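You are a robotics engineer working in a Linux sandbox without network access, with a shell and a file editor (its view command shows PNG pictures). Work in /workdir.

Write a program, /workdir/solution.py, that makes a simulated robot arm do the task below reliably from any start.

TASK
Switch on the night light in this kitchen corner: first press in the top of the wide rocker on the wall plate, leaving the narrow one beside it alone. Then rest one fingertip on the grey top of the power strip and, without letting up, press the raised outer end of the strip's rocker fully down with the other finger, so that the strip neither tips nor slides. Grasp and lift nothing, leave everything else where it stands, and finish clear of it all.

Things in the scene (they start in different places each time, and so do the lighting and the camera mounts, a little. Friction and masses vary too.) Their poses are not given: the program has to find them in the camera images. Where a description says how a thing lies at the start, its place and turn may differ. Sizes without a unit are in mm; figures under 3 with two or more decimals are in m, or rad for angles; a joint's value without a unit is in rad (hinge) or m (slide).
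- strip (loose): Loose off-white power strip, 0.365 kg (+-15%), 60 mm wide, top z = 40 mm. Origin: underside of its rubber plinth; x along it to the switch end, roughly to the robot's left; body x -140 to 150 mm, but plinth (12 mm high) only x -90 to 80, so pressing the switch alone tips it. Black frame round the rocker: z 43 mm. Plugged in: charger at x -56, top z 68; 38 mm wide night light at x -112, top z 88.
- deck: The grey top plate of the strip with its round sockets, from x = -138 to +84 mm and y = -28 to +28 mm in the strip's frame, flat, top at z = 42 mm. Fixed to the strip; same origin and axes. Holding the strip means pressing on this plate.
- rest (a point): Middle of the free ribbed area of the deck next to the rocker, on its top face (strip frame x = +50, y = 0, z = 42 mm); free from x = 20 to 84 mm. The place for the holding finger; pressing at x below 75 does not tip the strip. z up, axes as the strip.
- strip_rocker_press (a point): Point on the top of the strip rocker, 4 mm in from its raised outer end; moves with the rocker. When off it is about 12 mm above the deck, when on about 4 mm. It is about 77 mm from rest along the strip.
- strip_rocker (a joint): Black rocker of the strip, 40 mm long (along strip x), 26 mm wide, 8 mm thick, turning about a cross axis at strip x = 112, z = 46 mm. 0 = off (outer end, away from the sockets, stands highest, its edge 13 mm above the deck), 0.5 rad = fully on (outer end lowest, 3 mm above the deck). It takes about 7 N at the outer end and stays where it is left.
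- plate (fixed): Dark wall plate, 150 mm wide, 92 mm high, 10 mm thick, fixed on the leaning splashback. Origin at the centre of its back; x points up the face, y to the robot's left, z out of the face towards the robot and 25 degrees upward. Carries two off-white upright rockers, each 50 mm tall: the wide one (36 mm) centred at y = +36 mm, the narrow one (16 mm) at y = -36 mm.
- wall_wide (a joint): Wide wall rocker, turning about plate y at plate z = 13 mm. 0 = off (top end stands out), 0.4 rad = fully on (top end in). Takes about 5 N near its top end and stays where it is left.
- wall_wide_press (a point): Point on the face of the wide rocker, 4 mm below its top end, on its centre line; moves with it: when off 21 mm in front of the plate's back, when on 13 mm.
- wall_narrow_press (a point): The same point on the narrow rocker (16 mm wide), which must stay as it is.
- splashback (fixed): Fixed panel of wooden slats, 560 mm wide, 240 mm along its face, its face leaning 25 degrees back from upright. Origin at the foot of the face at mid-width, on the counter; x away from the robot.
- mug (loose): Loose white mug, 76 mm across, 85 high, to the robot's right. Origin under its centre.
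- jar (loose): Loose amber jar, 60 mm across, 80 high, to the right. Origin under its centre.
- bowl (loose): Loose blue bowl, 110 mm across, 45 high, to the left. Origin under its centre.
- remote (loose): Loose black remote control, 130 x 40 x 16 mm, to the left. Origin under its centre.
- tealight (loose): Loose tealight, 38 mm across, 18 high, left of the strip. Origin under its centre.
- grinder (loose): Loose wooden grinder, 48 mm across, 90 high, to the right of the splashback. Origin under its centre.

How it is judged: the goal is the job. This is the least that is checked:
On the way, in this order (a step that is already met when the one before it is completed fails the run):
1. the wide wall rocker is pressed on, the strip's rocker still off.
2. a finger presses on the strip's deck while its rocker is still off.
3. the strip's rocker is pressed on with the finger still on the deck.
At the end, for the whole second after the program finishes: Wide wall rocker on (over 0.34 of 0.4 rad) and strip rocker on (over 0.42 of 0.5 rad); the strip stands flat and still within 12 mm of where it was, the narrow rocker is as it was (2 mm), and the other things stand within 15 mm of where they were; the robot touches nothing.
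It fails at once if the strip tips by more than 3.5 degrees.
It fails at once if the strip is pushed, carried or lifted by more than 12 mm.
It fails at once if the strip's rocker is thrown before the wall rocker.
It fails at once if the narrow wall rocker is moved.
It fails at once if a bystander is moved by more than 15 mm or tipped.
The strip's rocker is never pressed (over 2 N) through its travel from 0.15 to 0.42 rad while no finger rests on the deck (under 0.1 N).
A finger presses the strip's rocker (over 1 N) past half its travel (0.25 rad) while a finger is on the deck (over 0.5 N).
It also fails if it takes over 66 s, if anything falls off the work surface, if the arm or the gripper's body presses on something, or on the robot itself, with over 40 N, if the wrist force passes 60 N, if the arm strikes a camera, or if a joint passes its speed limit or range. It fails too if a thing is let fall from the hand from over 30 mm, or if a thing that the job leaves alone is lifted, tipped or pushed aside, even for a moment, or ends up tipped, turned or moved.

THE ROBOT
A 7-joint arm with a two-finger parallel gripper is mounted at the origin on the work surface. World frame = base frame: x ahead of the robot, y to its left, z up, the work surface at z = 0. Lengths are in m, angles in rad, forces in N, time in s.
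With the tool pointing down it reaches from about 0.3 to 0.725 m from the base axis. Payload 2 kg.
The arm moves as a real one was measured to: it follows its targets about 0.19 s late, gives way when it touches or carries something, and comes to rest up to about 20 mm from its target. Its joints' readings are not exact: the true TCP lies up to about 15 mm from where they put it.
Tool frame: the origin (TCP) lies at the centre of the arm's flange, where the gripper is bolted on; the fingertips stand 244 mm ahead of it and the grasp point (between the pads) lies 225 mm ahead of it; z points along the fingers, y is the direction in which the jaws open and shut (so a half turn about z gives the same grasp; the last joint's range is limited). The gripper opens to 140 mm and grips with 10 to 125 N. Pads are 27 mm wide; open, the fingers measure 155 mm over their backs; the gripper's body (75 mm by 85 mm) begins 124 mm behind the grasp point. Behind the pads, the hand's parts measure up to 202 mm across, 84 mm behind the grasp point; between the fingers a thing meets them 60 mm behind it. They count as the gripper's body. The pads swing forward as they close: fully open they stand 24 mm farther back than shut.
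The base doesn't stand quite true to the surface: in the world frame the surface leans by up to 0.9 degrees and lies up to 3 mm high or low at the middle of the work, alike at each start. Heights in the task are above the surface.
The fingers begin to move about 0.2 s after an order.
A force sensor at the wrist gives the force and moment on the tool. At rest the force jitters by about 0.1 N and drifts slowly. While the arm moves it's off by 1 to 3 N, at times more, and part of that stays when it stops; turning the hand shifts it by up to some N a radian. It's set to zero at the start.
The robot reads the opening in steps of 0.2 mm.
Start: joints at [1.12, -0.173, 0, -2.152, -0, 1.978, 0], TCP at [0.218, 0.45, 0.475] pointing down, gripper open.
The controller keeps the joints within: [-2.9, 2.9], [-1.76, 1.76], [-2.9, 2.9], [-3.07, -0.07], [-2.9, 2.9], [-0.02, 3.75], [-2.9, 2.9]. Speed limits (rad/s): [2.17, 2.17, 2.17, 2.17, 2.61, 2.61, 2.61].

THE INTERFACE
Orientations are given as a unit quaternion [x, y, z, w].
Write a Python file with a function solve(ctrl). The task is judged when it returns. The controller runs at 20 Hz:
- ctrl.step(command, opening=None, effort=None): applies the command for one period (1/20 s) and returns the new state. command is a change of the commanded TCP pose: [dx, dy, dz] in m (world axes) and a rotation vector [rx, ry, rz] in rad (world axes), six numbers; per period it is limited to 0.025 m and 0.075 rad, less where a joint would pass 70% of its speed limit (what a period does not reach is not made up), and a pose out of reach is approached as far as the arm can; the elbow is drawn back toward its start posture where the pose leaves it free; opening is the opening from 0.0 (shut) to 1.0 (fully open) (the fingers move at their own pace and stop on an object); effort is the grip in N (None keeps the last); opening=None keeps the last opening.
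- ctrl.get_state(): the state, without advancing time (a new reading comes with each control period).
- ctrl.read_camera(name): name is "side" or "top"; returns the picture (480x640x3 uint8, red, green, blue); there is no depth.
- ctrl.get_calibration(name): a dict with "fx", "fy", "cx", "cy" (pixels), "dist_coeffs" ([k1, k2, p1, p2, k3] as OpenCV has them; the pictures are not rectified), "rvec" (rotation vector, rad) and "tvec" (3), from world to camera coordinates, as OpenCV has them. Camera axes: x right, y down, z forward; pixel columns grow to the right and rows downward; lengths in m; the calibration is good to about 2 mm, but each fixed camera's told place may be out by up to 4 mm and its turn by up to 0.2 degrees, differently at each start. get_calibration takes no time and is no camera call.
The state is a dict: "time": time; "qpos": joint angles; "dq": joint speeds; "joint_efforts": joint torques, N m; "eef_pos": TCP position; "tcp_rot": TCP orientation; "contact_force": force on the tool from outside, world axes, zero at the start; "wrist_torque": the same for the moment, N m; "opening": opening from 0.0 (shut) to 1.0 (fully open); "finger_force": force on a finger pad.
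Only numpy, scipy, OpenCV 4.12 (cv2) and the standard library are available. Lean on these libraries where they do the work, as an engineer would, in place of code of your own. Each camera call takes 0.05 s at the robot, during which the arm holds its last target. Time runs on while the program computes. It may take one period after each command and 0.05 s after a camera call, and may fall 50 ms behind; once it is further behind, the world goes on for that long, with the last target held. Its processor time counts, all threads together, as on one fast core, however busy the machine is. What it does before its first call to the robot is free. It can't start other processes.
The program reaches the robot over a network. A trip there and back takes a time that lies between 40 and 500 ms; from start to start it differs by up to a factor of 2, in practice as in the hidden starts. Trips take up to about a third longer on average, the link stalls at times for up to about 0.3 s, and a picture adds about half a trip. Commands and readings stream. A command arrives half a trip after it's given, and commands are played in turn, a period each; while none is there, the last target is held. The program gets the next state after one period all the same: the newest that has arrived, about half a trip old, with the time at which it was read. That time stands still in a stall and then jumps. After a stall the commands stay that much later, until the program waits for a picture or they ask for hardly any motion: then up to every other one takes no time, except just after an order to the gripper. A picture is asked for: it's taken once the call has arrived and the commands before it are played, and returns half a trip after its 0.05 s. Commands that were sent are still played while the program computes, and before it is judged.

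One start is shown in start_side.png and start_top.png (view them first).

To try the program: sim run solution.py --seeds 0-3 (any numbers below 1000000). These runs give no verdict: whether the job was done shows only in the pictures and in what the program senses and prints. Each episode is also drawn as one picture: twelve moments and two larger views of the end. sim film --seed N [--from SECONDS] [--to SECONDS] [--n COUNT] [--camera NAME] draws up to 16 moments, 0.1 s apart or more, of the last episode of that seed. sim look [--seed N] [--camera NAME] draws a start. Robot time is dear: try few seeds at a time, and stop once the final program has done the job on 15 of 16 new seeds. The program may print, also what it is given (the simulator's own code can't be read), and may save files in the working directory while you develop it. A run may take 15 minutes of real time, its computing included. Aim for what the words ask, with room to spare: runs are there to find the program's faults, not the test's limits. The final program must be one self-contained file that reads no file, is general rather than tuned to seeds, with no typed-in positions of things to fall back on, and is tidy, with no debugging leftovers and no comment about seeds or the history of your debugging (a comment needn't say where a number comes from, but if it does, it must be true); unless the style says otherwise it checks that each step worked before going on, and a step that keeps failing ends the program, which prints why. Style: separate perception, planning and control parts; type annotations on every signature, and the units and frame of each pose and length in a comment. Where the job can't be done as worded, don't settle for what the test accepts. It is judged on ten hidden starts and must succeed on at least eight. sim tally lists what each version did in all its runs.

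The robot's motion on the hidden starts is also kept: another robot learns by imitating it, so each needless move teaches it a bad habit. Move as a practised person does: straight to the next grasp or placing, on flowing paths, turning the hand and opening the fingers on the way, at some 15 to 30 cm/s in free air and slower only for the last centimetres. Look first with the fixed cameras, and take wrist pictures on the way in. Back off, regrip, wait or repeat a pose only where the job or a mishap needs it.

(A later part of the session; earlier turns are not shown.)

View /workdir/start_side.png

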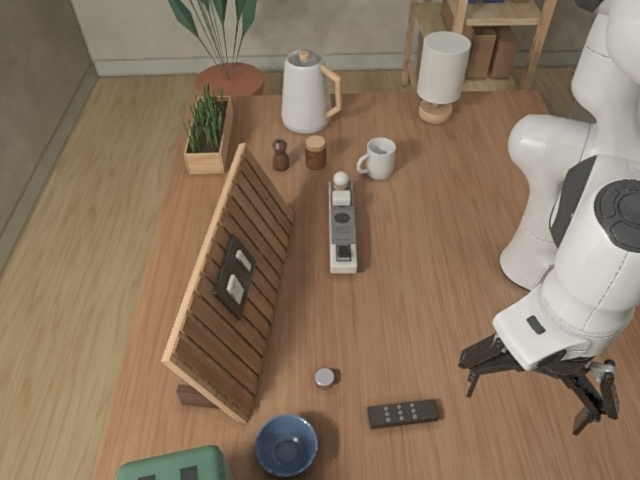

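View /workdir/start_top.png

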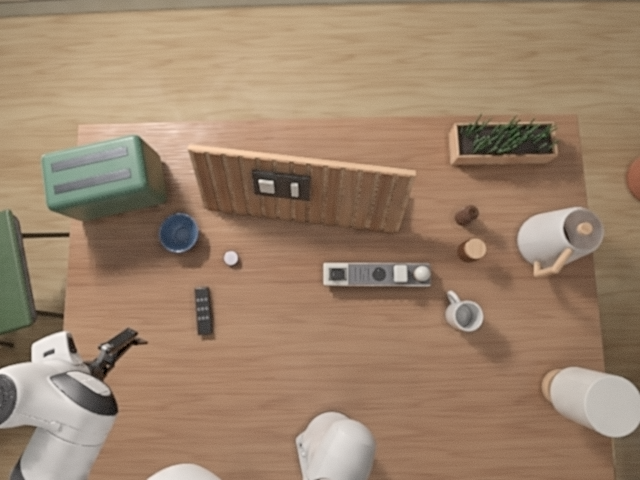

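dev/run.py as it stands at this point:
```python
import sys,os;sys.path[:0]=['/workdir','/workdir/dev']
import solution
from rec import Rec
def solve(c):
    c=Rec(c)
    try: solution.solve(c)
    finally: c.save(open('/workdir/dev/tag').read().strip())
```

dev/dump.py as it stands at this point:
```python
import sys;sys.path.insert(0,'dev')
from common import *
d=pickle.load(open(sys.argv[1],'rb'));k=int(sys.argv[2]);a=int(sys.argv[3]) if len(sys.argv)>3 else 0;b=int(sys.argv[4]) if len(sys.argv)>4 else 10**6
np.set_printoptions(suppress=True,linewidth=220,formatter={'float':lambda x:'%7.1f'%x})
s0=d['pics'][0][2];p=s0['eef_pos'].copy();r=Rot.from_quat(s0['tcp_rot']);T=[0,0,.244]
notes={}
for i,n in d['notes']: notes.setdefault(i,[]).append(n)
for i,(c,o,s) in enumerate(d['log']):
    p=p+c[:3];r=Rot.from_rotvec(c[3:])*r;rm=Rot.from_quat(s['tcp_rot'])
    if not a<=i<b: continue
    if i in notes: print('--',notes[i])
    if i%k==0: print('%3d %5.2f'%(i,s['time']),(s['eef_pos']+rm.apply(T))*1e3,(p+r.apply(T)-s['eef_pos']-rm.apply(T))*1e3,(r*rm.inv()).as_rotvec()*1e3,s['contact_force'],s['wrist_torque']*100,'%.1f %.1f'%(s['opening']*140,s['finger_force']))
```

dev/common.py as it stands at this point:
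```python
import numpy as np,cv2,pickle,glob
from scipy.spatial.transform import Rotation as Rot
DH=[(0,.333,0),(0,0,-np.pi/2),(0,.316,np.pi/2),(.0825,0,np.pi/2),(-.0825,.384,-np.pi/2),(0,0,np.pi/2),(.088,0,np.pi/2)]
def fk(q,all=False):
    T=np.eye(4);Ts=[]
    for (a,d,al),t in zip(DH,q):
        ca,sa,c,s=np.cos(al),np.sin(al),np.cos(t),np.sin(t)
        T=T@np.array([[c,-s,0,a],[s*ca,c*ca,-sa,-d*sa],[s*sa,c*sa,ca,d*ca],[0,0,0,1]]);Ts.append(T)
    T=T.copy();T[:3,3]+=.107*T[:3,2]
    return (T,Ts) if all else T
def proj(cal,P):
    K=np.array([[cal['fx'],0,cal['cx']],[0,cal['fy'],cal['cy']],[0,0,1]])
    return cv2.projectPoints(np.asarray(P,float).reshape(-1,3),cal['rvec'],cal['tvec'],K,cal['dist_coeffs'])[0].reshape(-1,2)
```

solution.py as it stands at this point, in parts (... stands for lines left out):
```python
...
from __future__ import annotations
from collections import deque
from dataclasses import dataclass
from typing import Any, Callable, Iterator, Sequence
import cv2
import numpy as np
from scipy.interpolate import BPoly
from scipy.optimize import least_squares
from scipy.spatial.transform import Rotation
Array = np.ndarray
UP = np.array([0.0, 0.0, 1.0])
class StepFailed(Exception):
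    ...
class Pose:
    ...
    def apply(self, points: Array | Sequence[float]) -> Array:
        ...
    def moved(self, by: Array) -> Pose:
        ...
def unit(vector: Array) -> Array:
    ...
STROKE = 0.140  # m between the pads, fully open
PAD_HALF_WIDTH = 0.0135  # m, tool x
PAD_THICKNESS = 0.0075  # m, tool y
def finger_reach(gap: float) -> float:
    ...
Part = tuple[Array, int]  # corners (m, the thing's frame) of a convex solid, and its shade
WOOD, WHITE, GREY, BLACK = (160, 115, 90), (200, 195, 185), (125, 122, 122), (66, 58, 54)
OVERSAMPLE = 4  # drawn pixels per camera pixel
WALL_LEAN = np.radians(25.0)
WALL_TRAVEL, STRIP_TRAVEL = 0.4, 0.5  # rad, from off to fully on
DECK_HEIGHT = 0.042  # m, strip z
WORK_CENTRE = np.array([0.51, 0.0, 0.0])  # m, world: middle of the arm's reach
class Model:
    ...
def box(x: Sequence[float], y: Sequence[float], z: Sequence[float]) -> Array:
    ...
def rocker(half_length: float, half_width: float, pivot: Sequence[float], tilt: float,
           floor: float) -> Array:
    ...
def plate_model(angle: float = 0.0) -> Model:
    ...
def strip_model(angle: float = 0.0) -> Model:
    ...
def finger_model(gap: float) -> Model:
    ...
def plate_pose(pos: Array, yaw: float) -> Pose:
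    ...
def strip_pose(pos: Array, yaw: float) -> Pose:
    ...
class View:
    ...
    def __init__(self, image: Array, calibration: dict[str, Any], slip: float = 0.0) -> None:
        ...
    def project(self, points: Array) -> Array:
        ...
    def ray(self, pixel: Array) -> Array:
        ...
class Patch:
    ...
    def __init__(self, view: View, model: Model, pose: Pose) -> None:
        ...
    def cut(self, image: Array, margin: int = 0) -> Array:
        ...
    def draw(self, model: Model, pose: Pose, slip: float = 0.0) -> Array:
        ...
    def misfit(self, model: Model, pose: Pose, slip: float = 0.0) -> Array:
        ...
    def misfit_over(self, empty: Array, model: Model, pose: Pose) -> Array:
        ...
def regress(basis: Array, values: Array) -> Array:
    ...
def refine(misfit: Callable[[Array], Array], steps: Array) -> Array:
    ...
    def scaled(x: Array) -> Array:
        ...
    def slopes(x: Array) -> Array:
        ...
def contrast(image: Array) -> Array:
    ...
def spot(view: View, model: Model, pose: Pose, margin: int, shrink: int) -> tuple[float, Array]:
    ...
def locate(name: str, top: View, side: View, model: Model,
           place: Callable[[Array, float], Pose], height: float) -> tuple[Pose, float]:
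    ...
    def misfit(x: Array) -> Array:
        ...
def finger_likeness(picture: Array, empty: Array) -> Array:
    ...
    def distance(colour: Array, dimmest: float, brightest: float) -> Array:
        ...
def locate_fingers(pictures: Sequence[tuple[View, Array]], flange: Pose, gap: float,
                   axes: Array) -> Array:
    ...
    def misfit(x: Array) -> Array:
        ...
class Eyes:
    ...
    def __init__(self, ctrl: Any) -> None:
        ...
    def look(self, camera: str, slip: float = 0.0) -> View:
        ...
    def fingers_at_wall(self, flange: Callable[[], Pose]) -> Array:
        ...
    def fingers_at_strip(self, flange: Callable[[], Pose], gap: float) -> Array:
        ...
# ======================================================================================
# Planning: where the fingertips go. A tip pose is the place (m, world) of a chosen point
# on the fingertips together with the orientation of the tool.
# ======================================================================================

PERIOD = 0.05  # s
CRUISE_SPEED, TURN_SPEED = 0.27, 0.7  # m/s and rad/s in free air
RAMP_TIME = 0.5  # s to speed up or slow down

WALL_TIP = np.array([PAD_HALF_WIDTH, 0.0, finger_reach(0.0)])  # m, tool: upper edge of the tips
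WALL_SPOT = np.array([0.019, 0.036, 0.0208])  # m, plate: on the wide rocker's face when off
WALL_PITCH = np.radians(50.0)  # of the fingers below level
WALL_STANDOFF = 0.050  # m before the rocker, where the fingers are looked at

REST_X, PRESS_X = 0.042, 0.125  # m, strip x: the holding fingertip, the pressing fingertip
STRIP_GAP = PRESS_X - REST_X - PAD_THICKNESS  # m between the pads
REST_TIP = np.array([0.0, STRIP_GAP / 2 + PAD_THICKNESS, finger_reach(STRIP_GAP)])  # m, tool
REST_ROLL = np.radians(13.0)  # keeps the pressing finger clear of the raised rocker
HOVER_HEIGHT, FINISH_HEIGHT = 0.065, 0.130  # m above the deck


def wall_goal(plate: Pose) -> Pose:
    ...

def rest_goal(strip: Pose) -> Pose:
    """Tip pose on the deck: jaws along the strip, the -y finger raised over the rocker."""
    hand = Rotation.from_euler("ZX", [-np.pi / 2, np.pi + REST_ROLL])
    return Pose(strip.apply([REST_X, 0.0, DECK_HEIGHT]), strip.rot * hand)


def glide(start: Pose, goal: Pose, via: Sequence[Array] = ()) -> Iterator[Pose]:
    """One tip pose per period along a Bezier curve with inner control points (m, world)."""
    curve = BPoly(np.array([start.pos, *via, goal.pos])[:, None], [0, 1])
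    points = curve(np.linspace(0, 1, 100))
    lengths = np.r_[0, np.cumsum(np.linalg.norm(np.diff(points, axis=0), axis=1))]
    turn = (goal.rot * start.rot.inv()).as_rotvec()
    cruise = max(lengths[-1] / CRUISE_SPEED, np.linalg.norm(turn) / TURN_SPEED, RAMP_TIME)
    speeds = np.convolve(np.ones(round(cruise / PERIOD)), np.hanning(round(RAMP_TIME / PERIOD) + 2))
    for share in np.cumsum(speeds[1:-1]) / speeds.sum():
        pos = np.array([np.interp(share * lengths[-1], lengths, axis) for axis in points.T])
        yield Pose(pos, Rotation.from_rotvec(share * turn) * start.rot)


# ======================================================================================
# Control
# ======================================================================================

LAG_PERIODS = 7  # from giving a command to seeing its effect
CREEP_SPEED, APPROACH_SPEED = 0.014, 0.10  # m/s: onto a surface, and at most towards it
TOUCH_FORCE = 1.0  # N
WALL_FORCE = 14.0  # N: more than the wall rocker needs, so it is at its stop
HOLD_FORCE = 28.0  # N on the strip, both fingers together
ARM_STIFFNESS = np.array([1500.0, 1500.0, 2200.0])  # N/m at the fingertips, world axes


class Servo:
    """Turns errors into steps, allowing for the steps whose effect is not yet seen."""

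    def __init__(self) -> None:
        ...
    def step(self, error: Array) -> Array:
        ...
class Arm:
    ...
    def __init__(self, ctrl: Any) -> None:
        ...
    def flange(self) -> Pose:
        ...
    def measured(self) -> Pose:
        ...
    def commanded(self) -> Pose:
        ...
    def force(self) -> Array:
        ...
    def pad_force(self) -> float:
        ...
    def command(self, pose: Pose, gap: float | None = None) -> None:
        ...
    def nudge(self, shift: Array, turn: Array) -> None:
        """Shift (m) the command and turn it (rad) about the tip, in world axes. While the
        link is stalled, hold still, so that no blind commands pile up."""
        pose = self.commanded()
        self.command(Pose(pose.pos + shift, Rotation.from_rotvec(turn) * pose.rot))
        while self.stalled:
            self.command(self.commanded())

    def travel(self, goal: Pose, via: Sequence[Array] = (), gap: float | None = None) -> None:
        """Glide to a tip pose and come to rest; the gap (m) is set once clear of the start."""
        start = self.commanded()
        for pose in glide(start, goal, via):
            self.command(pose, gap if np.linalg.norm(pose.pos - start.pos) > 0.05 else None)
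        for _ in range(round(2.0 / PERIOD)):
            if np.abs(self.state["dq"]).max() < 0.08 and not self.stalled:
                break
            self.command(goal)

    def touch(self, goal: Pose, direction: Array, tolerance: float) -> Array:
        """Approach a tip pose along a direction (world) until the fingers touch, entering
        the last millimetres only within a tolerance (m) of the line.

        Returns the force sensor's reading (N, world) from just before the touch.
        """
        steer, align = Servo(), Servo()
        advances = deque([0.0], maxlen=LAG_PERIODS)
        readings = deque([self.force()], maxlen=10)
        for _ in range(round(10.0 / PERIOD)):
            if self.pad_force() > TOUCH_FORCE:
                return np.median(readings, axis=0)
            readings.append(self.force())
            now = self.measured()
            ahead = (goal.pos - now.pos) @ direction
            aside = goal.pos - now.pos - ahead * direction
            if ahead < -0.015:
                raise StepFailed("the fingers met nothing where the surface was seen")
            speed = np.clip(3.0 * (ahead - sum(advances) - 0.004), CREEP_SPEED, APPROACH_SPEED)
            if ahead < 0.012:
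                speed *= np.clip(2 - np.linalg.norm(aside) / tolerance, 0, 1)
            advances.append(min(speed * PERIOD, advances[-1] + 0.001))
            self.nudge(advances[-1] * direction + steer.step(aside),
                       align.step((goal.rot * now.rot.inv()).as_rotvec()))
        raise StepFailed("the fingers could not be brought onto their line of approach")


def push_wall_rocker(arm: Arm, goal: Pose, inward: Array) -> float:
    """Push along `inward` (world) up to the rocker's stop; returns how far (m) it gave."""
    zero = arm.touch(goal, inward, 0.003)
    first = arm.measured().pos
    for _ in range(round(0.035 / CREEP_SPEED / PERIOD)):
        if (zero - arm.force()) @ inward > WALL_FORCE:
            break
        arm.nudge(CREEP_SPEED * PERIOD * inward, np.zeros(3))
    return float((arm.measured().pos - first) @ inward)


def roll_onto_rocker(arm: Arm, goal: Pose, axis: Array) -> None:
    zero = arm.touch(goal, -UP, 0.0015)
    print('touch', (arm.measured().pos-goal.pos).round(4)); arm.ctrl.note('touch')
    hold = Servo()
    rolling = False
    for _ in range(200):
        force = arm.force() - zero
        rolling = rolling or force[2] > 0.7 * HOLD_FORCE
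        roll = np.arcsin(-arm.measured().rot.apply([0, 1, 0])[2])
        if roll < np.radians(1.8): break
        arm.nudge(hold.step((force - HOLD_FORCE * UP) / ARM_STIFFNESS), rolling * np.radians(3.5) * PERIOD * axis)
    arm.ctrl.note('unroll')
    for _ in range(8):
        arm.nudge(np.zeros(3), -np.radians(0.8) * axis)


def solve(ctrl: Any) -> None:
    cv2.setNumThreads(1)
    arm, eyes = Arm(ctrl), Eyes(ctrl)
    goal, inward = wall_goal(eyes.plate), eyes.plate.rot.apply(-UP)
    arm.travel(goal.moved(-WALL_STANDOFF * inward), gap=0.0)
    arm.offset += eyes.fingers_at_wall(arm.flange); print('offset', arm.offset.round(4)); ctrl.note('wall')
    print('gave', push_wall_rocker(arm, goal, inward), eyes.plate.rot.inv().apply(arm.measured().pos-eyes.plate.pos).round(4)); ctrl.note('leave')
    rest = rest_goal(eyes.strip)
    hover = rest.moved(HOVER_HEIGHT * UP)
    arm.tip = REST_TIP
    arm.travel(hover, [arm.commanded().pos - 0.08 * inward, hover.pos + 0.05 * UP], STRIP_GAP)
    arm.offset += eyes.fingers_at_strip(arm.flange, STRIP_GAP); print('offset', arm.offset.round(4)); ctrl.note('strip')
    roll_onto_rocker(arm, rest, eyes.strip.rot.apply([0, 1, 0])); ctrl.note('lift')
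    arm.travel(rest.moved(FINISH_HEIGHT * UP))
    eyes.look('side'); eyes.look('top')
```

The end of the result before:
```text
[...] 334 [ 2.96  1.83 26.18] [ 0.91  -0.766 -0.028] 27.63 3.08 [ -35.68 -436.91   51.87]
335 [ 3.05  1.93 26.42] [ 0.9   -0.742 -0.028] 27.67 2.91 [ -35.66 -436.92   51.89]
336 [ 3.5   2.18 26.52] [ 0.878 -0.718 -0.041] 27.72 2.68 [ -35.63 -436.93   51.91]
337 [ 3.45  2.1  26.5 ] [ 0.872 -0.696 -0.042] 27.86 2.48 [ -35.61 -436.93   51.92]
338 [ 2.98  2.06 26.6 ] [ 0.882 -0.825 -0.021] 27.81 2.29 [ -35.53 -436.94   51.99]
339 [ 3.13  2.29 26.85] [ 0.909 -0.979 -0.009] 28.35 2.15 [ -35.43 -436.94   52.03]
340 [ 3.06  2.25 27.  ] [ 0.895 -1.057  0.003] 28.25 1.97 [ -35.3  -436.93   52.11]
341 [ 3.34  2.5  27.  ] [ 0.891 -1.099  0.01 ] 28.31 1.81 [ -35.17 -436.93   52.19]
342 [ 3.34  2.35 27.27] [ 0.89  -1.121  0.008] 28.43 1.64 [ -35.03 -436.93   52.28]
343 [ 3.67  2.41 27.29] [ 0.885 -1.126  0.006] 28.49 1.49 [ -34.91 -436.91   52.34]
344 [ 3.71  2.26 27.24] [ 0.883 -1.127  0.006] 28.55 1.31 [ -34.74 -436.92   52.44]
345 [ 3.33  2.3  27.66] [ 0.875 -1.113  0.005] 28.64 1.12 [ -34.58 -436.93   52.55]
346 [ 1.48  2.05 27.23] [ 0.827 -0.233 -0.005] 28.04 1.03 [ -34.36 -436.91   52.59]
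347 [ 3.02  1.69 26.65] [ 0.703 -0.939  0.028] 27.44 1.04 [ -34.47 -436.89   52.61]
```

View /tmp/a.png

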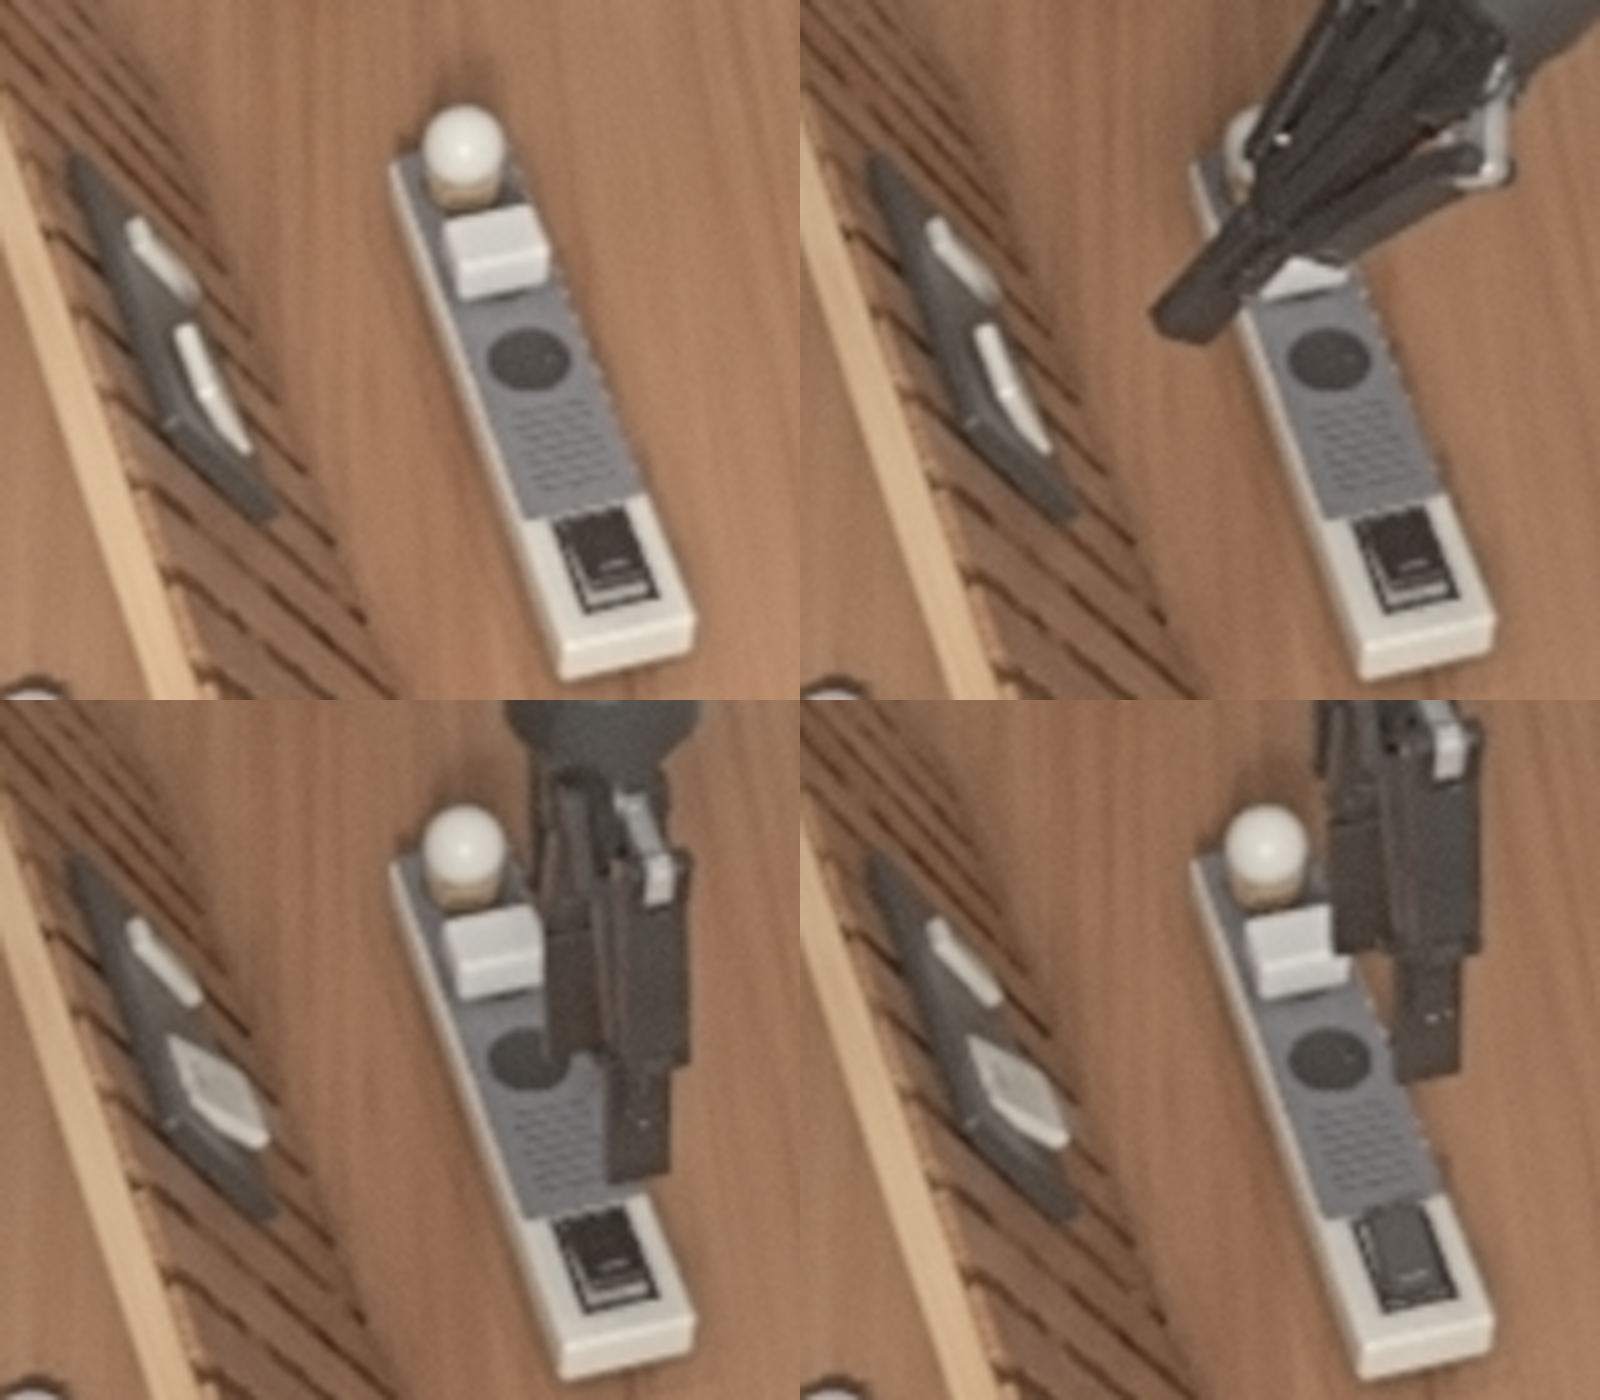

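```bash
cd /workdir; python3 - <<'E'
s=open('solution.py').read()
def rep(a,b):
    global s
    assert s.count(a)==1,a
    s=s.replace(a,b)
a=s.index('def glide(');b=s.index('# =====',a)
s=s[:a]+'''def ease(periods: int) -> Array:
    """Share of the way made after each period, speeding up and slowing down smoothly."""
    ramp = np.hanning(RAMP_PERIODS + 2)[1:-1]
    speeds = np.convolve(np.ones(periods - RAMP_PERIODS + 1), ramp)
    return np.cumsum(speeds) / speeds.sum()


def glide(start: Pose, goal: Pose, via: Sequence[Array], turn_after: int) -> Iterator[Pose]:
    """One tip pose per period along a Bezier curve with inner control points (m, world).
    The hand starts to turn after the given number of periods."""
    points = BPoly(np.array([start.pos, *via, goal.pos])[:, None], [0, 1])(np.linspace(0, 1, 100))
    lengths = np.r_[0, np.cumsum(np.linalg.norm(np.diff(points, axis=0), axis=1))]
    turn = (goal.rot * start.rot.inv()).as_rotvec()
    periods = RAMP_PERIODS + round(max(lengths[-1] / CRUISE_SPEED / PERIOD,
                                       turn_after + np.linalg.norm(turn) / TURN_SPEED / PERIOD))
    for way, turned in zip(ease(periods), np.r_[np.zeros(turn_after), ease(periods - turn_after)]):
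        pos = np.array([np.interp(way * lengths[-1], lengths, axis) for axis in points.T])
        yield Pose(pos, Rotation.from_rotvec(turned * turn) * start.rot)


'''+s[b:]
rep("RAMP_TIME = 0.5  # s to speed up or slow down","RAMP_PERIODS = 10  # to speed up or slow down")
rep("0.27, 0.7 ","0.27, 0.8 ")
rep("REST_X, PRESS_X = 0.042, 0.125","REST_X, PRESS_X = 0.040, 0.126")
rep("CREEP_SPEED, APPROACH_SPEED = 0.014, 0.10","CREEP_SPEED, APPROACH_SPEED = 0.016, 0.10")
rep("HOLD_FORCE = 28.0","HOLD_FORCE = 30.0")
rep("[1500.0, 1500.0, 2200.0]","[900.0, 900.0, 1300.0]")
a=s.index('    def travel(');b=s.index('def push_wall')
s=s[:a]+'''    def travel(self, goal: Pose, via: Sequence[Array] = (), gap: float | None = None) -> None:
        """Glide to a tip pose and come to rest. The hand turns and takes up a new gap (m)
        on the way; if it starts from touching something, only once it is clear."""
        wait = 8 if self.pad_force() > TOUCH_FORCE else 0  # periods
        for period, pose in enumerate(glide(self.commanded(), goal, via, wait)):
            self.command(pose, gap if period >= 1.5 * wait else None)
        for _ in range(round(1.5 / PERIOD)):
            before = self.measured().pos
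            self.nudge(np.zeros(3), np.zeros(3))
            if np.linalg.norm(self.measured().pos - before) < 0.02 * PERIOD:
                break

    def touch(self, goal: Pose, direction: Array, tolerance: float, doubt: float) -> Array:
        """Approach a tip pose along a line with a direction (world) until the fingers touch.

        The surface may lie `doubt` (m) nearer or farther; that stretch is crept through, and
        only within a tolerance (m) of the line. Returns the force reading (N, world) from
        just before the touch.
        """
        def to_go() -> tuple[float, Array]:
            way = goal.pos - self.measured().pos
            return way @ direction, way - (way @ direction) * direction

        steer, align = Servo(), Servo()
        advances = deque([0.0], maxlen=LAG_PERIODS)
        readings = deque([self.force()], maxlen=10)
        _, first_aside = to_go()
        for merged in np.r_[ease(RAMP_PERIODS + 4), np.ones(round(10.0 / PERIOD))]:
            if self.pad_force() > TOUCH_FORCE:
                return np.median(readings, axis=0)
            readings.append(self.force())
            ahead, aside = to_go()
            if ahead < -doubt - 0.010:
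                raise StepFailed("the fingers met nothing where the surface was seen")
            speed = np.clip(3.5 * (ahead - doubt - sum(advances)), CREEP_SPEED, APPROACH_SPEED)
            if ahead < doubt + 0.006:
                speed *= np.clip(2 - np.linalg.norm(aside) / tolerance, 0, 1)
            advances.append(min(speed * PERIOD, advances[-1] + 0.001))
            self.nudge(advances[-1] * direction + steer.step(aside - (1 - merged) * first_aside),
                       align.step((goal.rot * self.measured().rot.inv()).as_rotvec()))
        raise StepFailed("the fingers could not be brought onto their line of approach")


'''+s[b:]
rep("arm.touch(goal, inward, 0.003)","arm.touch(goal, inward, 0.003, 0.003)")
rep("def roll_onto_rocker(arm: Arm, goal: Pose, axis: Array) -> None:\n    zero = arm.touch(goal, -UP, 0.0015)","def roll_onto_rocker(arm: Arm, goal: Pose, axis: Array, sight) -> None:\n    zero = arm.touch(goal, sight, 0.0015, 0.008)")
rep("0.7 * HOLD_FORCE","0.6 * HOLD_FORCE")
rep("        if roll < np.radians(1.8): break\n","""        hist.append((roll, arm.state['wrist_torque'] @ axis))
        if roll < np.radians(5.5) and extra is None and max(m for r, m in hist if r < roll + np.radians(.6)) - hist[-1][1] > .2:
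            extra = roll - np.radians(.3); arm.ctrl.note('stop'); print('stop', np.degrees(roll))
        if roll < np.radians(0.8) or (extra and roll < extra): break
""")
rep("    rolling = False\n","    rolling = False; hist = []; extra = None\n")
rep("np.radians(3.5) * PERIOD","np.radians(4.5 if roll > np.radians(6.5) else 1.5) * PERIOD")
rep("    hover = rest.moved(HOVER_HEIGHT * UP)","    sight = unit(eyes.strip.apply([PRESS_X, 0, 0.06]) - eyes.side.centre)\n    hover = rest.moved(0.05 * UP - 0.035 * sight)")
rep("eyes.strip.rot.apply([0, 1, 0]));","eyes.strip.rot.apply([0, 1, 0]), sight);")
open('solution.py','w').write(s)
E
echo r2 > dev/tag; sim run dev/run.py --seeds 0,1,5,8
```

```text
seed 0: ran (20.13 s, 0.28 s of it while the program computed)
  peaks (forces smoothed over 0.04 s; joint_speed as a share of its limit): {'wrist_N': 31.65, 'joint_speed': 0.7}
  printed:
    offset [-0.0054  0.0004 -0.0137]
    gave 0.00811386795375531 [0.02   0.0364 0.0106]
    offset [-0.0094  0.0008 -0.0137]
    touch [-0.001  -0.0058 -0.0084]
    stop 2.5672171018375027
    saved r2 178580
seed 1: ran (20.9 s, 0.27 s of it while the program computed)
  peaks (forces smoothed over 0.04 s; joint_speed as a share of its limit): {'wrist_N': 29.79, 'joint_speed': 0.7}
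  printed:
    offset [-0.0097  0.0051 -0.0112]
    gave 0.010456227263654463 [0.0199 0.0352 0.01  ]
    offset [-0.0076  0.0039 -0.0102]
    touch [-0.0001 -0.0082 -0.0116]
    stop 2.7240581643703417
    saved r2 200352
seed 5: stopped at 6.54 s: the force at the wrist passed 60 N (6.54 s, 0.27 s of it while the program computed)
  peaks (forces smoothed over 0.04 s; joint_speed as a share of its limit): {'wrist_N': 64.29, 'joint_speed': 0.4}
  printed:
    offset [-0.0053  0.0034 -0.0121]
    gave 0.010420392278001163 [0.0182 0.036  0.0092]
    saved r2 195575
seed 8: ran (26.08 s, 0.33 s of it while the program computed)
  peaks (forces smoothed over 0.04 s; joint_speed as a share of its limit): {'wrist_N': 29.92, 'joint_speed': 0.67}
  printed:
    offset [-0.007  -0.0062 -0.0123]
    gave 0.009068020027862257 [0.0216 0.0348 0.0101]
    offset [-0.0073 -0.003  -0.0152]
    touch [ 0.0003 -0.0103 -0.0122]
    stop 2.469951885515441
    saved r2 203291
seed 0 drawn, picture: /workdir/pics/film_15_0.png
seed 1 drawn, picture: /workdir/pics/film_15_1.png
seed 5 drawn, picture: /workdir/pics/film_15_5.png
seed 8 drawn, picture: /workdir/pics/film_15_8.png
4 run
```

```bash
cd /workdir; python3 dev/dump.py data/r2_195575.pkl 1 98 140 | cut -c1-160; python3 - <<'E'
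import sys;sys.path[:0]=['dev','.']
from common import *
np.set_printoptions(suppress=True,linewidth=200,precision=2)
for f in('195575','178580','200352','203291'):
    d=pickle.load(open(f'data/r2_{f}.pkl','rb'));print(f,d['notes'],[(n,i,s['time']) for n,_,s,i in d['pics']])
    N={a[0]:i for i,a in d['notes']}
    for i in range(0,min(len(d['log']),N['leave']+50),8):
        s=d['log'][i][2];print(i,s['qpos'],s['dq'],s['contact_force'])
E
```

View /workdir/pics/film_15_5.png

```text
 98  6.03 [  649.6    27.0   172.2] [   12.1    -0.9     1.8] [  -23.1    -6.9     6.5] [   -5.2    -0.7     3.7] [  -15.3   188.9    10.5] -0.0 2.7
 99  6.08 [  650.4    27.2   171.9] [   12.0    -1.0     1.7] [  -24.3    -6.9     5.9] [   -4.6    -1.2     3.7] [  -31.1   180.3    -3.6] -0.0 2.8
100  6.12 [  651.0    27.3   171.7] [   12.2    -0.9     1.6] [  -25.2    -6.9     5.6] [   -4.8    -1.0     3.8] [  -20.6   178.0     5.4] -0.0 2.8
101  6.18 [  651.9    27.5   171.4] [   11.9    -1.0     1.6] [  -26.4    -7.0     5.0] [   -4.9    -1.6     3.9] [  -28.4   174.9     0.0] -0.0 2.8
102  6.23 [  652.8    27.7   171.0] [   11.8    -1.0     1.7] [  -27.2    -7.2     4.5] [   -5.1    -1.4     3.9] [  -27.3   171.1     0.6] -0.0 2.8
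103  6.28 [  653.5    27.9   170.6] [   11.7    -1.0     1.7] [  -27.7    -7.3     4.1] [   -4.9    -1.1     3.7] [  -26.0   168.7     0.5] -0.0 2.9
104  6.33 [  654.5    28.0   170.1] [   11.5    -1.1     1.9] [  -27.9    -7.7     3.6] [   -5.0    -1.2     4.1] [  -26.2   167.5     0.7] -0.0 2.9
105  6.38 [  655.6    28.3   169.4] [   11.0    -1.2     2.2] [  -27.8    -8.2     3.1] [   -4.5    -1.2     4.0] [  -24.7   163.7     1.7] -0.0 2.9
106  6.42 [  656.3    28.4   169.0] [   11.1    -1.2     2.3] [  -27.7    -8.6     3.0] [   -4.5    -0.8     4.1] [  -18.9   162.4     4.1] -0.0 2.9
107  6.48 [  657.4    28.6   168.0] [   10.7    -1.2     3.0] [  -27.4    -9.0     3.0] [  -35.4    -3.2    28.0] [    3.4   447.3    58.9] 0.0 22.5
195575 [(62, ('wall',)), (108, ('leave',))] [('top', 0, 0.1083), ('side', 0, 0.4583), ('top', 62, 4.0333), ('side', 62, 4.1833)]
0 [ 1.12 -0.17 -0.   -2.15 -0.    1.98 -0.  ] [-0. -0. -0. -0.  0. -0. -0.] [ 0.09  0.12 -0.09]
8 [ 1.12 -0.17 -0.01 -2.16 -0.    1.98 -0.  ] [-0.03 -0.05 -0.09 -0.14 -0.    0.13  0.  ] [-0.81  1.05  0.26]
16 [ 1.03 -0.31 -0.07 -2.34 -0.07  2.11  0.02] [-0.33 -0.5  -0.17 -0.59 -0.23  0.4   0.08] [0.53 0.25 0.31]
24 [ 0.88 -0.48 -0.13 -2.56 -0.16  2.29  0.05] [-0.43 -0.31 -0.15 -0.46 -0.23  0.48  0.05] [-0.18 -0.57  0.66]
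32 [ 0.71 -0.55 -0.18 -2.7  -0.24  2.48  0.06] [-0.45 -0.06 -0.15 -0.26 -0.17  0.55  0.01] [-0.53 -0.55  0.7 ]
40 [ 0.53 -0.54 -0.25 -2.78 -0.29  2.72  0.06] [-0.43  0.14 -0.19 -0.14 -0.07  0.66 -0.  ] [ 0.19 -1.15  0.  ]
48 [ 0.4  -0.41 -0.35 -2.79 -0.29  3.01  0.06] [-0.13  0.45 -0.33  0.02  0.09  0.73  0.  ] [-0.03 -1.72  0.76]
56 [ 0.43 -0.26 -0.47 -2.75 -0.2   3.19  0.01] [ 0.09  0.16 -0.09  0.08  0.15  0.1  -0.08] [ 0.28 -1.41 -0.27]
64 [ 0.44 -0.25 -0.48 -2.74 -0.15  3.19 -0.03] [ 0.    0.   -0.   -0.    0.01  0.   -0.01] [-0.63 -0.68  0.02]
72 [ 0.59 -0.2  -0.6  -2.71 -0.08  3.23 -0.08] [ 0.82  0.24 -0.73  0.25  0.27  0.01 -0.21] [-0.65  0.1  -0.08]
80 [ 0.79 -0.13 -0.78 -2.62  0.01  3.23 -0.15] [ 0.4   0.1  -0.34  0.12  0.24  0.   -0.19] [-0.03 -0.45  0.23]
88 [ 0.94 -0.11 -0.91 -2.59  0.1   3.23 -0.22] [ 0.33  0.03 -0.28  0.06  0.22 -0.   -0.18] [-0.22 -0.81 -0.3 ]
96 [ 1.11 -0.09 -1.05 -2.57  0.2   3.23 -0.3 ] [ 0.5   0.04 -0.45  0.06  0.25 -0.   -0.2 ] [-1.93 -0.84  1.03]
104 [ 1.37 -0.09 -1.3  -2.55  0.28  3.23 -0.37] [ 0.83  0.01 -0.81  0.07  0.06  0.   -0.07] [-5.02 -1.16  4.12]
178580 [(59, ('wall',)), (116, ('leave',)), (160, ('strip',)), (223, ('touch',)), (307, ('stop',)), (312, ('unroll',)), (320, ('lift',))] [('top', 0, 0.1167), ('side', 0, 0.2667), ('top', 59, 3.6917), ('side', 59, 3.85), ('side', 160, 9.0667), ('side', 347, 18.65), ('top', 347, 18.8)]
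0 [ 1.12 -0.17 -0.   -2.15  0.    1.98 -0.  ] [-0.  0.  0.  0.  0.  0.  0.] [-0.02 -0.15  0.03]
8 [ 1.12 -0.17 -0.   -2.16 -0.    1.98 -0.  ] [-0.   -0.   -0.07 -0.06  0.01  0.05  0.  ] [-0.71  0.77 -0.28]
16 [ 1.04 -0.26 -0.06 -2.29 -0.07  2.1   0.05] [-0.33 -0.39 -0.15 -0.52 -0.25  0.42  0.18] [ 0.42  1.46 -0.39]
24 [ 0.9  -0.39 -0.1  -2.48 -0.17  2.29  0.13] [-0.41 -0.22 -0.1  -0.4  -0.27  0.5   0.22] [ 0.15 -0.02  0.2 ]
32 [ 0.72 -0.43 -0.14 -2.61 -0.28  2.5   0.22] [-0.49  0.   -0.07 -0.23 -0.26  0.58  0.24] [ 0.04 -0.43  0.67]
40 [ 0.51 -0.39 -0.15 -2.67 -0.39  2.75  0.34] [-0.55  0.27  0.   -0.03 -0.33  0.65  0.38] [ 0.77 -1.43  0.9 ]
48 [ 0.24 -0.25 -0.09 -2.65 -0.6   3.    0.58] [-0.92  0.45  0.41  0.24 -0.93  0.53  1.04] [ 1.04 -2.43  1.24]
56 [-0.02 -0.1   0.04 -2.54 -0.9   3.1   0.92] [-0.12  0.13  0.1   0.11 -0.09  0.03  0.14] [ 1.58 -2.41  1.43]
64 [-0.04 -0.09  0.07 -2.52 -0.94  3.11  0.97] [-0.14  0.03  0.07  0.07 -0.45  0.05  0.41] [ 0.98 -1.93  1.43]
72 [-0.07 -0.01  0.08 -2.44 -0.99  3.11  1.03] [ 0.    0.24  0.01  0.25  0.25  0.   -0.14] [ 1.75 -1.47  1.41]
80 [-0.07  0.04  0.08 -2.39 -0.93  3.11  0.96] [ 0.01  0.05  0.    0.05  0.16 -0.   -0.2 ] [ 1.57 -1.73  1.53]
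88 [-0.06  0.06  0.08 -2.37 -0.9   3.11  0.93] [ 0.07  0.04 -0.06  0.03  0.01 -0.   -0.02] [ 1.32 -1.76  1.58]
96 [-0.03  0.07  0.05 -2.35 -0.89  3.11  0.91] [ 0.07  0.04 -0.08  0.04  0.01  0.01 -0.02] [ 0.9  -1.94  2.6 ]
104 [ 0.    0.07  0.01 -2.35 -0.88  3.11  0.91] [ 0.09  0.01 -0.08  0.02  0.03  0.   -0.02] [-3.84 -1.68  4.54]
112 [ 0.03  0.09 -0.02 -2.34 -0.87  3.11  0.89] [ 0.07  0.05 -0.08  0.04  0.05  0.   -0.04] [-3.87 -1.72  5.13]
120 [ 0.07  0.1  -0.05 -2.33 -0.85  3.11  0.88] [ 0.08  0.   -0.08 -0.    0.04 -0.   -0.03] [-15.75  -2.06  10.82]
128 [ 0.11  0.08 -0.09 -2.35 -0.87  3.12  0.88] [ 0.1  -0.21 -0.06 -0.25 -0.24  0.01  0.15] [ 3.39 -2.41  1.34]
136 [ 0.28 -0.11 -0.19 -2.54 -0.47  3.04  0.54] [ 0.92 -0.59 -0.62 -0.29  1.71 -0.82 -1.64] [ 1.4  -1.29  1.51]
144 [ 0.49 -0.31 -0.34 -2.57 -0.1   2.64  0.15] [ 0.18 -0.32 -0.18 -0.    0.49 -0.94 -0.57] [ 1.19 -1.95  1.49]
152 [ 0.52 -0.35 -0.39 -2.56  0.06  2.34 -0.04] [ 0.03  0.07 -0.1   0.01  0.33 -0.42 -0.4 ] [ 1.35 -1.15  0.33]
160 [ 0.52 -0.29 -0.4  -2.53  0.13  2.29 -0.12] [-0.04  0.    0.05  0.01  0.02 -0.02 -0.01] [ 1.47 -1.72  0.08]
200352 [(58, ('wall',)), (118, ('leave',)), (162, ('strip',)), (231, ('touch',)), (326, ('stop',)), (331, ('unroll',)), (340, ('lift',))] [('top', 0, 0.1), ('side', 0, 0.2167), ('top', 58, 3.5167), ('side', 58, 3.6417), ('side', 162, 8.975), ('side', 369, 19.4583), ('top', 369, 19.575)]
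0 [ 1.12 -0.17 -0.   -2.15 -0.    1.98  0.  ] [-0.  0.  0. -0. -0.  0.  0.] [-0.14  0.17 -0.11]
8 [ 1.12 -0.17 -0.01 -2.16 -0.    1.98  0.  ] [-0.05 -0.04 -0.09 -0.13 -0.03  0.15  0.02] [-1.77  1.67 -0.11]
16 [ 1.02 -0.28 -0.06 -2.32 -0.08  2.12  0.06] [-0.34 -0.38 -0.14 -0.5  -0.27  0.43  0.21] [ 0.47 -0.1   0.63]
24 [ 0.87 -0.4  -0.11 -2.5  -0.19  2.32  0.16] [-0.42 -0.17 -0.08 -0.36 -0.27  0.51  0.25] [-1.8  -0.08 -0.49]
32 [ 0.69 -0.42 -0.13 -2.6  -0.3   2.53  0.26] [-0.5  -0.   -0.05 -0.22 -0.28  0.58  0.29] [-2.28  1.07 -0.77]
40 [ 0.48 -0.37 -0.14 -2.65 -0.43  2.78  0.41] [-0.57  0.31  0.02 -0.   -0.41  0.65  0.48] [-2.18  0.77  0.  ]
48 [ 0.18 -0.21 -0.04 -2.61 -0.7   3.01  0.73] [-0.82  0.43  0.38  0.3  -0.98  0.38  1.09] [-2.8  -0.26  0.03]
56 [ 0.03 -0.12  0.04 -2.53 -0.86  3.06  0.92] [-0.05  0.02  0.07  0.03 -0.   -0.    0.04] [-2.65  0.16 -1.14]
64 [-0.   -0.11  0.07 -2.52 -0.92  3.07  0.98] [-0.15  0.1   0.07  0.1  -0.36  0.06  0.33] [-3.7   0.44 -0.77]
72 [-0.03 -0.02  0.07 -2.43 -0.93  3.08  1.  ] [ 0.    0.22 -0.    0.23  0.14  0.   -0.1 ] [-2.49 -0.12 -0.54]
80 [-0.03  0.03  0.07 -2.38 -0.88  3.08  0.94] [ 0.    0.05  0.    0.06  0.15 -0.   -0.19] [-2.58  0.26 -0.62]
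88 [-0.02  0.04  0.06 -2.36 -0.86  3.09  0.91] [ 0.02  0.05 -0.05  0.04  0.04  0.01 -0.06] [-2.58  0.17 -0.21]
96 [-0.    0.06  0.04 -2.35 -0.85  3.09  0.9 ] [ 0.07  0.01 -0.06  0.   -0.   -0.   -0.  ] [-6.32 -0.01  1.07]
104 [ 0.02  0.07  0.01 -2.34 -0.85  3.09  0.89] [ 0.07  0.04 -0.07  0.04  0.02  0.   -0.02] [-7.63 -0.14  1.88]
112 [ 0.05  0.09 -0.01 -2.33 -0.84  3.09  0.88] [ 0.06  0.05 -0.07  0.04  0.04  0.01 -0.03] [-6.95  0.11  2.02]
120 [ 0.08  0.09 -0.04 -2.32 -0.82  3.09  0.87] [ 0.07 -0.   -0.06 -0.    0.04 -0.   -0.04] [-17.79  -0.53   6.55]
128 [ 0.11  0.09 -0.07 -2.33 -0.82  3.09  0.87] [ 0.1  -0.03 -0.09 -0.03  0.    0.01  0.  ] [-3.16 -1.09  0.03]
136 [ 0.18 -0.01 -0.09 -2.44 -0.51  3.07  0.61] [ 0.47 -0.38 -0.22 -0.26  1.8  -0.45 -1.58] [-2.72  0.38 -1.29]
144 [ 0.34 -0.15 -0.2  -2.44  0.01  2.71  0.13] [ 0.12 -0.18 -0.18  0.14  0.62 -0.99 -0.62] [-2.87  0.37  0.21]
152 [ 0.35 -0.14 -0.26 -2.36  0.19  2.37 -0.05] [-0.    0.27 -0.11  0.28  0.35 -0.59 -0.36] [-2.5  -0.47  0.27]
160 [ 0.34 -0.03 -0.27 -2.27  0.24  2.29 -0.11] [-0.04  0.07  0.03  0.06  0.01 -0.03 -0.01] [-1.42  0.19 -0.78]
203291 [(54, ('wall',)), (110, ('leave',)), (159, ('strip',)), (321, ('touch',)), (423, ('stop',)), (429, ('unroll',)), (437, ('lift',))] [('top', 0, 0.1083), ('side', 0, 0.2417), ('top', 54, 3.5917), ('side', 54, 3.725), ('side', 159, 9.0917), ('side', 467, 24.65), ('top', 467, 24.7667)]
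0 [ 1.12 -0.17  0.   -2.15 -0.    1.98 -0.  ] [ 0.  0. -0.  0. -0. -0. -0.] [ 0.02 -0.01 -0.15]
8 [ 1.12 -0.17 -0.01 -2.16 -0.    1.99  0.  ] [-0.04 -0.03 -0.1  -0.13 -0.02  0.23 -0.  ] [-1.38  0.84 -0.18]
16 [ 1.02 -0.26 -0.08 -2.32 -0.07  2.19  0.01] [-0.32 -0.29 -0.17 -0.49 -0.21  0.61  0.09] [-0.87 -0.26 -0.77]
24 [ 0.89 -0.33 -0.13 -2.49 -0.15  2.46  0.06] [-0.36 -0.05 -0.12 -0.33 -0.19  0.71  0.14] [-1.06  1.02  0.17]
32 [ 0.74 -0.32 -0.17 -2.59 -0.21  2.74  0.12] [-0.41  0.14 -0.08 -0.19 -0.15  0.78  0.16] [-0.65  0.77 -0.7 ]
40 [ 0.63 -0.24 -0.19 -2.62 -0.25  2.95  0.17] [-0.1   0.13  0.    0.   -0.08  0.37  0.2 ] [-1.57  1.98 -1.98]
48 [ 0.48 -0.13 -0.16 -2.61 -0.32  3.16  0.26] [-0.28  0.2   0.15  0.04 -0.05  0.22  0.1 ] [-0.8  -0.07 -1.79]
56 [ 0.42 -0.11 -0.1  -2.6  -0.32  3.17  0.27] [-0.04  0.    0.05 -0.    0.    0.02  0.  ] [-0.57  1.25 -2.05]
64 [ 0.36 -0.07 -0.03 -2.57 -0.32  3.19  0.29] [-0.06  0.26  0.06  0.27 -0.    0.    0.  ] [-1.02  1.27 -2.06]
72 [ 0.35  0.02 -0.02 -2.47 -0.31  3.19  0.29] [-0.    0.11  0.01  0.12  0.06  0.   -0.  ] [-0.66  2.   -1.07]
80 [ 0.35  0.04 -0.01 -2.44 -0.28  3.19  0.29] [ 0.    0.04  0.    0.05  0.04  0.   -0.06] [-1.1   1.63 -1.48]
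88 [ 0.35  0.06 -0.01 -2.42 -0.27  3.19  0.26] [-0.    0.06  0.    0.05  0.02 -0.   -0.04] [-0.66  1.61 -1.41]
96 [ 0.36  0.07 -0.01 -2.41 -0.26  3.18  0.25] [ 0.01  0.02 -0.    0.03  0.03 -0.01 -0.02] [-4.87 -0.37  1.41]
104 [ 0.36  0.08 -0.02 -2.4  -0.25  3.18  0.24] [ 0.02  0.06 -0.02  0.05  0.03  0.   -0.03] [-4.62 -0.88  1.61]
112 [ 0.37  0.09 -0.02 -2.39 -0.23  3.18  0.23] [ 0.03 -0.   -0.02 -0.    0.04 -0.   -0.03] [-12.43  -4.12   7.48]
120 [ 0.37  0.09 -0.02 -2.4  -0.15  3.18  0.16] [-0.18 -0.1   0.26 -0.16  1.14 -0.   -1.01] [-0.01  3.29 -1.93]
128 [ 0.33 -0.03 -0.   -2.49  0.3   3.09 -0.27] [-0.2  -0.39 -0.22 -0.04  0.01 -0.79  0.  ] [-1.75  3.06 -1.18]
136 [ 0.22 -0.12 -0.1  -2.42  0.3   2.72 -0.26] [-0.28  0.   -0.24  0.37 -0.   -0.95  0.12] [-0.46  2.8  -0.74]
144 [ 0.1  -0.03 -0.18 -2.22  0.3   2.37 -0.21] [-0.3   0.47 -0.18  0.64 -0.   -0.78  0.14] [-0.68  2.41  0.49]
152 [ 0.01  0.16 -0.21 -2.02  0.31  2.19 -0.16] [-0.03  0.27  0.    0.2   0.   -0.07  0.07] [-0.11  1.98 -1.18]
```

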